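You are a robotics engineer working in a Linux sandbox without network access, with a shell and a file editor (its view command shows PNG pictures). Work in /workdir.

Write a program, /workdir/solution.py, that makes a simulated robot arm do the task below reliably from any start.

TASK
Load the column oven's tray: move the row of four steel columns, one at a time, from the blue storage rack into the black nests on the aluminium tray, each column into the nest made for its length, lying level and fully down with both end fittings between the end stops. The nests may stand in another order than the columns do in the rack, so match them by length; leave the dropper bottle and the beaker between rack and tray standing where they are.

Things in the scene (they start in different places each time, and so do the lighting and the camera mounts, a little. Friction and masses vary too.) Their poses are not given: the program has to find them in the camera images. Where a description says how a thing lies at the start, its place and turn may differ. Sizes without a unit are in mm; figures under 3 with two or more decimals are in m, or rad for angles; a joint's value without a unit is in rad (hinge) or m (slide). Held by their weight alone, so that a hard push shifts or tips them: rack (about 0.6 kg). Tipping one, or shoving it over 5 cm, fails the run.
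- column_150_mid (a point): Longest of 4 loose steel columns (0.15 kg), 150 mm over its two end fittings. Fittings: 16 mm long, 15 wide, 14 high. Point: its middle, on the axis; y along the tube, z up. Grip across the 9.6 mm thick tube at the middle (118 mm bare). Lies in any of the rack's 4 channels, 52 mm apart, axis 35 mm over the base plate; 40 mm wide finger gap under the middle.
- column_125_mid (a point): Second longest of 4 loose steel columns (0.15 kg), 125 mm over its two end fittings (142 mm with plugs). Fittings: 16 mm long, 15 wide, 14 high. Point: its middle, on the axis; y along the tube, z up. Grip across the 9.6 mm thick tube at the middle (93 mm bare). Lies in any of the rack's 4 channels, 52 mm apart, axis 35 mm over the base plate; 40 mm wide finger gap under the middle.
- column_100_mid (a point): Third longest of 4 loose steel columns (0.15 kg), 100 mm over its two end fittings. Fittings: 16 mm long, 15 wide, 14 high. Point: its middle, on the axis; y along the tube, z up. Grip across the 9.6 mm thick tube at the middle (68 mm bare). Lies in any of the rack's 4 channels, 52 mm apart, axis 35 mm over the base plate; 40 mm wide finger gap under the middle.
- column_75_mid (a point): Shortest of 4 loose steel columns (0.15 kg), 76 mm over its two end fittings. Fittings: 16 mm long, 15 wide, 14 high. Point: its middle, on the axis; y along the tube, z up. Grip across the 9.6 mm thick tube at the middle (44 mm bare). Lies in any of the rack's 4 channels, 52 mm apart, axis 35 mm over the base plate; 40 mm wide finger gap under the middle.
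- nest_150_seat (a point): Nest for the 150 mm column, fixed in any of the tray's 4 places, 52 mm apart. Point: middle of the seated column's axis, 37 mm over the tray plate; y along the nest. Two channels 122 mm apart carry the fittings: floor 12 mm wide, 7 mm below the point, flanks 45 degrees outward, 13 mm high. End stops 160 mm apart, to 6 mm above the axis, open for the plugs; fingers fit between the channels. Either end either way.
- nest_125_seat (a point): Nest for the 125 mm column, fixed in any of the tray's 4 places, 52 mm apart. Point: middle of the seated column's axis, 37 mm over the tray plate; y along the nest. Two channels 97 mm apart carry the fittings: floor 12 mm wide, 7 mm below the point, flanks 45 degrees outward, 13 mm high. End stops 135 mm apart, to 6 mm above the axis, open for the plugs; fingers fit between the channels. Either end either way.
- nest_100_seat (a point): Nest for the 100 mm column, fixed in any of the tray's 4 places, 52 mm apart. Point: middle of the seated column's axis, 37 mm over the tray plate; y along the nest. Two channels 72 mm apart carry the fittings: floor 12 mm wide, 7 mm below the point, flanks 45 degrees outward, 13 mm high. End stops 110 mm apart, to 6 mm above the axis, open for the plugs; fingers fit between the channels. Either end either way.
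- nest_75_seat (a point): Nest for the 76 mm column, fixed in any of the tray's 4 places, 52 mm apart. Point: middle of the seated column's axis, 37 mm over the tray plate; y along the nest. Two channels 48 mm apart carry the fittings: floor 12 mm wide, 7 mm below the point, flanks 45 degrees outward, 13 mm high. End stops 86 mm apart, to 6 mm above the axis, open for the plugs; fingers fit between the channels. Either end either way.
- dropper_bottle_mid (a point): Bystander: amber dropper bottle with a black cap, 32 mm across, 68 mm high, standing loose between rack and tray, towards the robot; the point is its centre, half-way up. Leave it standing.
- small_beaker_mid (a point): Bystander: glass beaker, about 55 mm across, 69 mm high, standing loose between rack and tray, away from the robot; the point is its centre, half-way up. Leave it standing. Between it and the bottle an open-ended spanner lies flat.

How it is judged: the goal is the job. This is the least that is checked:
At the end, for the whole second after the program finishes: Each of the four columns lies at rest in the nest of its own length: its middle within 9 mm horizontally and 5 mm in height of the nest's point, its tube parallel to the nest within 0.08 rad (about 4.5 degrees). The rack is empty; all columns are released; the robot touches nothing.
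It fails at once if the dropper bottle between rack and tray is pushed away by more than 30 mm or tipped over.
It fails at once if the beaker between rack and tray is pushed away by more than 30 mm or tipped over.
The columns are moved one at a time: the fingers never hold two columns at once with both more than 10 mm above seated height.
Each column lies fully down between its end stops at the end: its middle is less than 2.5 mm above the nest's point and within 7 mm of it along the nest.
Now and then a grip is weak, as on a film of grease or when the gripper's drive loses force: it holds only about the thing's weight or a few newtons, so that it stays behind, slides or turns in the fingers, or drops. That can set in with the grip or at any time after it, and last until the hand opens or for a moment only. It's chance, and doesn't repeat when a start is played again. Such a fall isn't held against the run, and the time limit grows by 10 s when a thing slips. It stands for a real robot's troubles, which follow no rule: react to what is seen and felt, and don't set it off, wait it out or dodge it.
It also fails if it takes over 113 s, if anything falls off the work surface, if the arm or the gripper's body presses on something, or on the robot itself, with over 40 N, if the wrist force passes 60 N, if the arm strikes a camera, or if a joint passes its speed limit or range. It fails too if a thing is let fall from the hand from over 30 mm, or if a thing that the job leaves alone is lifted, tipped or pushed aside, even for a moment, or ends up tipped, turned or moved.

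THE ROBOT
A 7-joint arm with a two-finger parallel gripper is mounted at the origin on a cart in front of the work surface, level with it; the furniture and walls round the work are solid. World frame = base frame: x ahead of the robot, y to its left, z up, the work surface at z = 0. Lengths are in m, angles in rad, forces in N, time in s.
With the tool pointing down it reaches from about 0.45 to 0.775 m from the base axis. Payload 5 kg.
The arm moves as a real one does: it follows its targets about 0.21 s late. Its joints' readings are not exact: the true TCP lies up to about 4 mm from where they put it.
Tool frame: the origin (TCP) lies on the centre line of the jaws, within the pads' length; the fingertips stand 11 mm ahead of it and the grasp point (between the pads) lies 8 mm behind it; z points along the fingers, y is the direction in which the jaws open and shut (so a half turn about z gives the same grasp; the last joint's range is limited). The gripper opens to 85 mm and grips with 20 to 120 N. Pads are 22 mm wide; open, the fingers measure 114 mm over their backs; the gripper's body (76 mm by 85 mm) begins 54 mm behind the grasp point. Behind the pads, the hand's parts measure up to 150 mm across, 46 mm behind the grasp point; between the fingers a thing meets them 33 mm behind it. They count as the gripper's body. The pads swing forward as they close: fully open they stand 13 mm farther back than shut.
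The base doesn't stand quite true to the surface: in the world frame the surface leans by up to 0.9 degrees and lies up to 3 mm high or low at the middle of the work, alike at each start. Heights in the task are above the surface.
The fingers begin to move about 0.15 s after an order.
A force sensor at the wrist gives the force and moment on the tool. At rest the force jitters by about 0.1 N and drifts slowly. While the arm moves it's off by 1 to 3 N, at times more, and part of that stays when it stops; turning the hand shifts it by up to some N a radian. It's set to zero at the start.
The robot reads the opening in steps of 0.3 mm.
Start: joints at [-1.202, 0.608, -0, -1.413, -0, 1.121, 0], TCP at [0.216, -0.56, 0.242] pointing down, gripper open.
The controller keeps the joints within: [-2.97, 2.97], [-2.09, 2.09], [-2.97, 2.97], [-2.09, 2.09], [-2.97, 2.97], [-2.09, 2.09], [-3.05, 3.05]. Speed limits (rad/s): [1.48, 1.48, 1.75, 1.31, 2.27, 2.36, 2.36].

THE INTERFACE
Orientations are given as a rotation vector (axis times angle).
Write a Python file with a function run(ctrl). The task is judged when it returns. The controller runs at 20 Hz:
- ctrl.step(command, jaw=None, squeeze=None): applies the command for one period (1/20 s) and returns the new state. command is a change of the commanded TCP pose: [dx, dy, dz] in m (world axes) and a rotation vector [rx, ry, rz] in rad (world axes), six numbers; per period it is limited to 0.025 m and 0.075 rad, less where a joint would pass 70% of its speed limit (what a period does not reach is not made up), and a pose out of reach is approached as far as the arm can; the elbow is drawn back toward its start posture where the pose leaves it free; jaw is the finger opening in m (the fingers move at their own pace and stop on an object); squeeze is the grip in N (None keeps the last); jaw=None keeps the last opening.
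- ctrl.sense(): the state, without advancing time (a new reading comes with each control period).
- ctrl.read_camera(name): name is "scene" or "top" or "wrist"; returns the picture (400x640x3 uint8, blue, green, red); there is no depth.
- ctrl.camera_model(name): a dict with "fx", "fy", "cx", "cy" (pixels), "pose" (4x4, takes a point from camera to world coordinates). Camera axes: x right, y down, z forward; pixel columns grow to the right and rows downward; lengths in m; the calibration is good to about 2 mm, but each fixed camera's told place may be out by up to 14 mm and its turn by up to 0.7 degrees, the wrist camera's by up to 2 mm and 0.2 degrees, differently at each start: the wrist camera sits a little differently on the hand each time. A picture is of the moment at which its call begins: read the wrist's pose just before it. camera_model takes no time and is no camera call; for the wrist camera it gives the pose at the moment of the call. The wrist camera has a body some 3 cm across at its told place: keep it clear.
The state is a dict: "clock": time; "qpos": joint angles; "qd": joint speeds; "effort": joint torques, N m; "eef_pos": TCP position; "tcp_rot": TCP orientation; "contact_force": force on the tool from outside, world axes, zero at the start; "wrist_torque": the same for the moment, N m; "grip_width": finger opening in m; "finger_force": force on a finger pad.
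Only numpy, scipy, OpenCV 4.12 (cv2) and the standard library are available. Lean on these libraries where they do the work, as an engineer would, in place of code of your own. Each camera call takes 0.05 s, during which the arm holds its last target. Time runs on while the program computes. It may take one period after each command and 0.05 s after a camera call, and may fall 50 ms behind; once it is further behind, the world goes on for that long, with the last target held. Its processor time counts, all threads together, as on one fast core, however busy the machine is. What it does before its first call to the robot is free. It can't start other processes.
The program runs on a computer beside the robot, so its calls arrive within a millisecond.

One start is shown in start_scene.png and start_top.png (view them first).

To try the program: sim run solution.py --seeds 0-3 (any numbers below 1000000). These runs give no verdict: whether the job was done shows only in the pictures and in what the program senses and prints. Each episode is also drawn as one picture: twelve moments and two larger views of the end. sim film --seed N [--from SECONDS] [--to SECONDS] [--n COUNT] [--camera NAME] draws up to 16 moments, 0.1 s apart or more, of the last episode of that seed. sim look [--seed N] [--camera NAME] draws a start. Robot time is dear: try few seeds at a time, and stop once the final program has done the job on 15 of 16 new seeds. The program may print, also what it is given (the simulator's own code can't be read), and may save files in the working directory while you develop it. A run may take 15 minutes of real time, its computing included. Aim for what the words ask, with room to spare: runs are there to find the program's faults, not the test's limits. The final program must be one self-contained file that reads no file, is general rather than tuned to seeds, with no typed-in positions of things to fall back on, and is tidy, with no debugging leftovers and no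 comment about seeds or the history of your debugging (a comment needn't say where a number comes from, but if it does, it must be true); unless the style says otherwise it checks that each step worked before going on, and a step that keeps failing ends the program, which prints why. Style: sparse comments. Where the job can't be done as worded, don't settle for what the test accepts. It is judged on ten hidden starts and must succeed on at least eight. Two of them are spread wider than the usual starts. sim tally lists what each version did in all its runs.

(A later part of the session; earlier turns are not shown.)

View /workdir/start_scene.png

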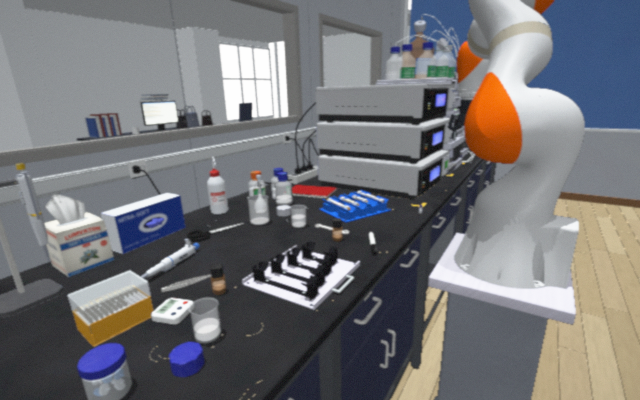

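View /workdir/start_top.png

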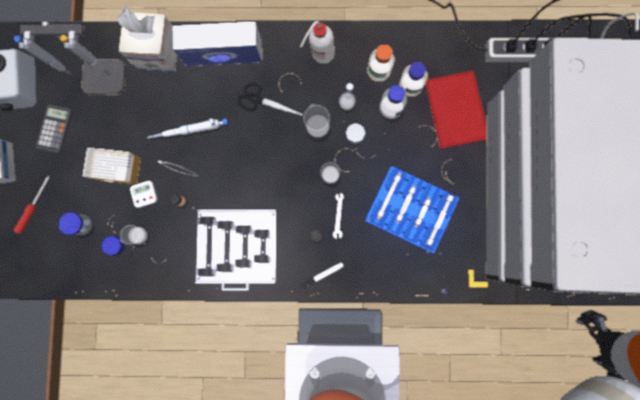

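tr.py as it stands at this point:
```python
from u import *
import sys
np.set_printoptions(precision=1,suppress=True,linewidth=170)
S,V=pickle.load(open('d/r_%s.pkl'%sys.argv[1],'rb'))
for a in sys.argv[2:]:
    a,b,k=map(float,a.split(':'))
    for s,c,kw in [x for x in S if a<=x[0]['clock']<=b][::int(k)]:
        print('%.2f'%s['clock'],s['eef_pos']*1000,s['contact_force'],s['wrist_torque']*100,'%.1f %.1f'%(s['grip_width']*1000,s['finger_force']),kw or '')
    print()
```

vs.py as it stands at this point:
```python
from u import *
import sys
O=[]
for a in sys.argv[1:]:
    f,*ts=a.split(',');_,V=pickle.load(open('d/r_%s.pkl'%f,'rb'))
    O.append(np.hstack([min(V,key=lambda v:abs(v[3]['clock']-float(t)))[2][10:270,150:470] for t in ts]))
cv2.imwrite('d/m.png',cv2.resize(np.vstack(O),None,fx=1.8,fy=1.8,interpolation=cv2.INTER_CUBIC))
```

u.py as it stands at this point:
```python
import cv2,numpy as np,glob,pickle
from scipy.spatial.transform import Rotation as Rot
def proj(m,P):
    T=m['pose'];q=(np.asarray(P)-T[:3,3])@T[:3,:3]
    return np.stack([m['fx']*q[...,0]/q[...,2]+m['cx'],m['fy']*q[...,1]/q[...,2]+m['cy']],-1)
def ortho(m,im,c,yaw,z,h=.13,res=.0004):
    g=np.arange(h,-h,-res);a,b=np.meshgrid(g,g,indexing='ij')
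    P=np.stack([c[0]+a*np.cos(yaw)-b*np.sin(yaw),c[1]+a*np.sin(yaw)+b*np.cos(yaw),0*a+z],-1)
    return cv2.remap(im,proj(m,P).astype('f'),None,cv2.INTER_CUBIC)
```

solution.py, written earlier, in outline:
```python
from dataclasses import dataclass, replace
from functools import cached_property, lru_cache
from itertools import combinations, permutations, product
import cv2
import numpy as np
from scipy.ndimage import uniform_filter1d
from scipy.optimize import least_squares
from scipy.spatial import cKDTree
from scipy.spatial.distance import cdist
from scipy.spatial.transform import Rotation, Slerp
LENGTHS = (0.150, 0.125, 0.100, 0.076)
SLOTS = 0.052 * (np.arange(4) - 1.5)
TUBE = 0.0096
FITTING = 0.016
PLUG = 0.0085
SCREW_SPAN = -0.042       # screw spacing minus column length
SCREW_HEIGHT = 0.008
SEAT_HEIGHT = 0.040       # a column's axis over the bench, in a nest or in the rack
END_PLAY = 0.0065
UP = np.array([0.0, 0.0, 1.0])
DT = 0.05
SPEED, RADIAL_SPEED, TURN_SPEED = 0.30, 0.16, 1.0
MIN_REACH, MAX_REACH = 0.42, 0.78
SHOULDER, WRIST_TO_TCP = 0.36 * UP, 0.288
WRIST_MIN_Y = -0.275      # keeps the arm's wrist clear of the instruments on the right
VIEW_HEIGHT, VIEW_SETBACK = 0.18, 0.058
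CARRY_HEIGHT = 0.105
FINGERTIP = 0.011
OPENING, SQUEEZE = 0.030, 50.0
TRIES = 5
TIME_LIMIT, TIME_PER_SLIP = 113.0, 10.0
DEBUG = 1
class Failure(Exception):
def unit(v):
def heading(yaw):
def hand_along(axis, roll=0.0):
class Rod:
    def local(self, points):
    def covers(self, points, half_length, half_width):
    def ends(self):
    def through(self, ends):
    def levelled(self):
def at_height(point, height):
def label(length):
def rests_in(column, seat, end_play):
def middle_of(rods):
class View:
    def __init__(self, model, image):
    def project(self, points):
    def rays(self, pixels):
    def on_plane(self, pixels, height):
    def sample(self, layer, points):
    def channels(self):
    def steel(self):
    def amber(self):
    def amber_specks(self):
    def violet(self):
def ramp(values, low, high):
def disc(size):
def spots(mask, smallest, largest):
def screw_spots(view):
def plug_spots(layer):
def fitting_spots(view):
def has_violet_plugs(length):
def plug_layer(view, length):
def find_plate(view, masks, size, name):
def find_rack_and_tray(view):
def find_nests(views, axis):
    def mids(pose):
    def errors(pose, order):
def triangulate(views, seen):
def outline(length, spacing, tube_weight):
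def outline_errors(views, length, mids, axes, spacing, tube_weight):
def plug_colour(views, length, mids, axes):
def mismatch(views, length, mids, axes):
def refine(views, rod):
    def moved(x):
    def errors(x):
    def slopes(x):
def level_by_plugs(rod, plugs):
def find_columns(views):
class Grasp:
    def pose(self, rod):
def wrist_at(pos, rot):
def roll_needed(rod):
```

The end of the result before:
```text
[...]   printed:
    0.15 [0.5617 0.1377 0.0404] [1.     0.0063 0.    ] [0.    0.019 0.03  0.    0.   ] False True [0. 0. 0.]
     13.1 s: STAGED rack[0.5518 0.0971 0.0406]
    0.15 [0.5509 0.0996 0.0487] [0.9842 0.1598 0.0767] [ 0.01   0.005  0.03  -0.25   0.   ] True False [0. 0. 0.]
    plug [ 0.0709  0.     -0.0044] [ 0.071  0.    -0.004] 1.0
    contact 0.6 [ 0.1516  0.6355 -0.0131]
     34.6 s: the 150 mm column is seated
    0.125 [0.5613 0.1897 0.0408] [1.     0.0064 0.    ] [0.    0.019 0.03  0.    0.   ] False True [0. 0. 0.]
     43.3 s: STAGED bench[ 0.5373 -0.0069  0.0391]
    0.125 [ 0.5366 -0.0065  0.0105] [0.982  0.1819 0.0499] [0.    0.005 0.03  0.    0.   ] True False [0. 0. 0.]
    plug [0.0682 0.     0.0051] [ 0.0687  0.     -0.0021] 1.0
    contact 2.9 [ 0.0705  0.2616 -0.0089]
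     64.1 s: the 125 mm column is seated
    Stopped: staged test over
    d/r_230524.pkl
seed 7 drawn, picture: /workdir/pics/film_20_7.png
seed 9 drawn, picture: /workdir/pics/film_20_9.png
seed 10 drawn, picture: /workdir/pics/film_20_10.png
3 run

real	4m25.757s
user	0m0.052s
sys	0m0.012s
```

```bash
cd /workdir; python3 tr.py 686709 56:58:1; python3 vs.py 720737,36,41,47 954334,4,5,19; python3 - <<'E'
from u import *
import solution as S
_,V=pickle.load(open('d/r_954334.pkl','rb'));W=[S.View(*v[1:3]) for v in V[1:3]]
c=S.find_columns(W)[.076];print(c,W[0].project(c.mid),W[1].project(c.mid),S.mismatch(W,.076,c.mid,c.axis))
L,V=pickle.load(open('d/r_686709.pkl','rb'));print([(round(s['clock'],2),round(np.linalg.norm(s['contact_force']))) for s,_,_ in L if np.linalg.norm(s['contact_force'])>18])
E
python3 tr.py 720737 35:42:5
```

View /workdir/d/m.png

```text
56.03 [592.9 197.2  20.4] [-0.   0.  -0.3] [-0.3 -2.6  0.6] 26.0 0.0 {'jaw': 0.021988}
56.08 [593.  196.8  20.6] [ 0.6 -5.1  4.2] [-111.2  -19.6   -1. ] 22.5 2.3 {'jaw': 0.021988}
56.13 [593.  196.7  20.6] [ 0.7 -3.5  3.4] [-84.5 -21.2  -0.1] 22.2 1.8 {'jaw': 0.018484}
56.18 [593.  196.7  20.6] [ 0.6 -3.1  3. ] [-73.4 -22.1  -0.1] 21.9 1.6 {'jaw': 0.018192}
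56.23 [593.  196.8  20.6] [ 0.7 -2.8  2.6] [-67.5 -23.    0.7] 21.9 1.5 {'jaw': 0.0179}
56.28 [593.1 196.5  20.7] [ 0.9 -6.9  6. ] [-150.5  -28.7   -0.6] 18.7 3.2 {'jaw': 0.0179}
56.33 [593.2 196.5  20.7] [ 1.  -6.3  5.9] [-145.7  -31.    -0.2] 18.4 3.1 
56.38 [593.2 196.5  20.7] [ 0.8 -5.7  5.6] [-132.4  -29.5   -0.5] 18.1 3.1 
56.43 [593.2 196.5  20.7] [ 0.9 -5.2  4.9] [-119.8  -29.9   -0.1] 18.1 2.8 {'jaw': 0.014103999999999998}
56.48 [593.2 196.4  20.7] [ 0.9 -4.6  4.1] [-104.8  -28.7    0. ] 18.1 2.4 {'jaw': 0.014103999999999998}
56.53 [593.2 196.4  20.7] [ 1.  -4.1  3.7] [-94.  -28.6   0.3] 17.8 2.2 {'jaw': 0.014103999999999998}
56.58 [593.2 196.3  20.8] [ 0.9 -5.9  5.2] [-129.1  -30.9   -0. ] 14.3 2.8 {'jaw': 0.013812000000000001}
56.63 [593.2 196.2  20.8] [ 0.9 -5.4  4.9] [-124.2  -31.     0.6] 14.3 2.6 
56.68 [593.2 196.2  20.8] [ 0.9 -5.   4.4] [-114.2  -30.1    0.3] 14.3 2.5 {'jaw': 0.010308}
56.73 [593.3 196.2  20.8] [ 0.8 -4.6  4.3] [-108.4  -29.    -0.1] 14.0 2.3 {'jaw': 0.010308}
56.78 [593.3 196.2  20.8] [ 0.7 -4.4  4.1] [-101.   -27.6   -0.6] 13.7 2.2 {'jaw': 0.010016}
56.83 [593.3 196.2  20.8] [ 0.5 -3.8  3.3] [-86.5 -24.4   0.1] 10.5 1.9 {'jaw': 0.009724}
56.88 [593.3 196.2  20.8] [ 0.7 -4.1  3.4] [-90.9 -26.4   0.6] 10.2 2.0 {'jaw': 0, 'squeeze': 50.0}
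56.93 [593.2 196.2  20.8] [ 0.7 -3.9  3.4] [-90.5 -26.3   0. ] 9.9 2.0 {'jaw': 0, 'squeeze': 50.0}
56.98 [593.2 196.2  20.8] [ 0.8 -3.8  3.4] [-84.8 -24.8   0.1] 9.6 1.9 {'jaw': 0, 'squeeze': 50.0}
57.03 [593.3 196.2  20.9] [-0.  -3.   7.1] [-69.1  -8.8   0.4] 7.0 49.0 {'jaw': 0, 'squeeze': 50.0}
57.08 [593.3 196.3  20.9] [-0.5 -2.4  7. ] [-53.6  -1.5   1.4] 7.0 49.0 
57.18 [593.3 196.3  20.9] [ 0.2 -0.9  4.3] [-23.  -12.5   0.6] 7.0 49.6 
57.23 [593.3 196.4  20.9] [ 0.3 -0.8  4. ] [-20.  -14.3   1.2] 7.0 49.5 
57.28 [593.2 196.4  20.9] [ 0.  -0.   1.4] [ -3.9 -12.6   0.3] 7.0 49.2 
57.33 [593.1 196.4  21. ] [-0.4 -0.  -1.3] [-1.1 -1.4  0.2] 7.6 34.2 
57.38 [593.  196.4  21.2] [-0.3 -0.4 -1.5] [-0.5 -1.2  0.7] 7.9 31.9 
57.43 [593.  196.4  21.6] [-0.4 -0.4 -1.3] [ 0.2 -1.4  0.1] 7.9 31.6 
57.48 [593.1 196.4  22.1] [-0.3 -0.1 -1.4] [-0.6 -1.2  0.2] 7.9 31.3 
57.53 [593.2 196.4  22.6] [-0.2  0.5 -1.5] [-0.8 -1.1  0.4] 7.9 30.7 
57.58 [593.5 196.3  23.3] [-0.9  0.7  3.5] [11.3  7.5  0.2] 7.9 12.6 
57.63 [594.1 196.4  24.1] [-1.3  2.1  7.9] [45.1 19.8 -0.1] 7.9 18.8 
57.68 [594.5 196.4  24.5] [-1.5  2.2  9.8] [44.6 20.1 -0.3] 7.6 15.7 
57.73 [594.6 196.5  24.5] [-1.5  1.4 19.9] [29.7 18.4 -0. ] 6.7 27.4 
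57.78 [594.6 196.6  24.6] [-1.7  1.  26.5] [18.1 23.8  0.5] 6.4 31.2 
57.83 [594.6 196.6  24.6] [-1.6  0.5 28.9] [10.3 21.3 -1. ] 6.1 31.7 
57.88 [594.6 196.6  24.6] [-1.5  0.3 30.9] [ 2.4 20.   0. ] 6.1 32.2 
57.93 [594.6 196.6  24.6] [-1.8 -0.  33.2] [-5.6 23.5  0.2] 6.1 33.0 
57.98 [594.6 196.7  24.5] [-0.7  0.1 33. ] [-3.3  4.3  1. ] 6.1 34.0 

Rod(length=0.076, mid=array([ 0.32361562, -0.38439855,  0.00820855]), axis=array([0.36245082, 0.60942676, 0.70514426])) [451.93800948 232.35978328] [540.48904033 239.86748904] 0.1393954518971845
[(55.58, 23), (55.63, 21), (55.68, 20), (55.73, 18), (57.73, 20), (57.78, 27), (57.83, 29), (57.88, 31), (57.93, 33), (57.98, 33), (58.03, 27), (58.08, 31), (58.13, 53), (58.18, 57), (58.23, 30)]
35.00 [503.  197.8  57.6] [0.6 0.4 0.3] [37.2  5.1 -0.9] 30.1 0.0 
35.25 [503.1 197.1  55.7] [0.4 0.3 0.4] [37.3  6.1 -0.9] 30.1 0.0 
35.50 [503.2 196.5  53.9] [0.7 0.4 0.2] [37.2  5.5 -0.6] 30.1 0.0 
35.75 [503.3 196.   52.6] [0.5 0.2 0.1] [36.6  6.  -1.2] 30.1 0.0 
36.00 [503.3 195.9  52.2] [0.6 0.2 0.3] [37.6  5.2 -0.8] 30.1 0.0 {'jaw': 0, 'squeeze': 50.0}
36.25 [504.  194.9  53.4] [-0.2 -8.4 41.9] [-452.9  -26.9  -12.1] 7.6 50.4 
36.55 [503.9 195.1  53.7] [ 3.5 -8.5 22. ] [-304.9  -80.2   13.3] 7.6 49.1 
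36.80 [503.2 195.8  57.1] [ 0.7  0.2 -3.5] [61.   7.8  0.3] 7.6 48.0 
37.05 [503.2 195.9  64.2] [ 0.5  0.1 -2.8] [61.7  8.8 -0.3] 7.6 48.1 
37.30 [503.2 195.9  71.6] [ 0.3  0.  -3.8] [61.   7.8 -0.8] 7.6 48.2 
37.55 [503.2 195.9  78.5] [ 0.   0.6 -2.6] [60.3  7.8  0.6] 7.6 48.2 
37.80 [503.2 195.7  82.5] [ 0.2  0.5 -4.1] [64.9  9.5 -1.2] 7.6 48.1 
38.05 [503.8 181.2  95. ] [-0.1  3.7 -2.4] [74.1  8.4 -0.6] 7.6 48.1 
38.30 [506.4 125.8 105.5] [-0.5  1.2 -2. ] [58.2  6.3 -1.3] 7.6 48.1 
38.55 [508.8  53.3 108.8] [ 3.8  3.  -5.2] [49.7  3.8 -1.6] 7.6 48.1 
38.80 [511.1 -21.2 111. ] [ 1.4 -0.7 -3.1] [43.1  0.9  0.3] 7.6 48.1 
39.05 [513.2 -95.8 113.1] [ 0.3  0.4 -3. ] [36.2  1.2 -1.1] 7.6 48.1 
39.30 [ 515.5 -170.6  115.2] [ 0.5 -0.3 -2.7] [30.  -0.5 -0.5] 7.6 48.1 
39.55 [ 517.6 -243.7  117.3] [ 1.5 -3.8 -3.4] [13.8 -2.8  1. ] 7.6 48.1 
39.85 [ 518.  -292.6  118.6] [ 0.2 -0.  -3. ] [ 8.9 -2.5 -0.4] 7.6 48.1 
40.10 [ 518.1 -298.7  109.6] [ 0.8 -0.  -2.7] [15.2 -1.  -1.1] 7.6 48.1 
40.35 [ 518.  -299.3   83.4] [ 0.1  1.1 -4.6] [18.3 -1.7 -0.9] 7.6 48.1 
40.60 [ 517.9 -299.2   68.6] [ 0.7 -0.6 -3.7] [18.3 -1.2 -0.7] 7.6 48.1 
40.85 [ 517.9 -299.3   66.4] [ 0.8 -0.1 -3.4] [17.7 -1.7 -0.4] 7.6 48.1 
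41.10 [ 517.9 -299.3   65.7] [ 0.5  0.  -3. ] [18.6 -1.6 -0.2] 7.6 48.1 
41.35 [ 517.9 -299.3   64.3] [ 0.3  0.4 -3.6] [17.9 -2.8 -0.8] 7.6 48.1 
41.60 [ 517.9 -299.3   62.6] [ 0.5 -0.  -3.3] [17.9 -2.1 -0.2] 7.6 48.1 
41.85 [ 517.9 -299.3   60.9] [ 0.8 -0.  -3.1] [18.2 -2.1 -1.3] 7.6 48.1
```

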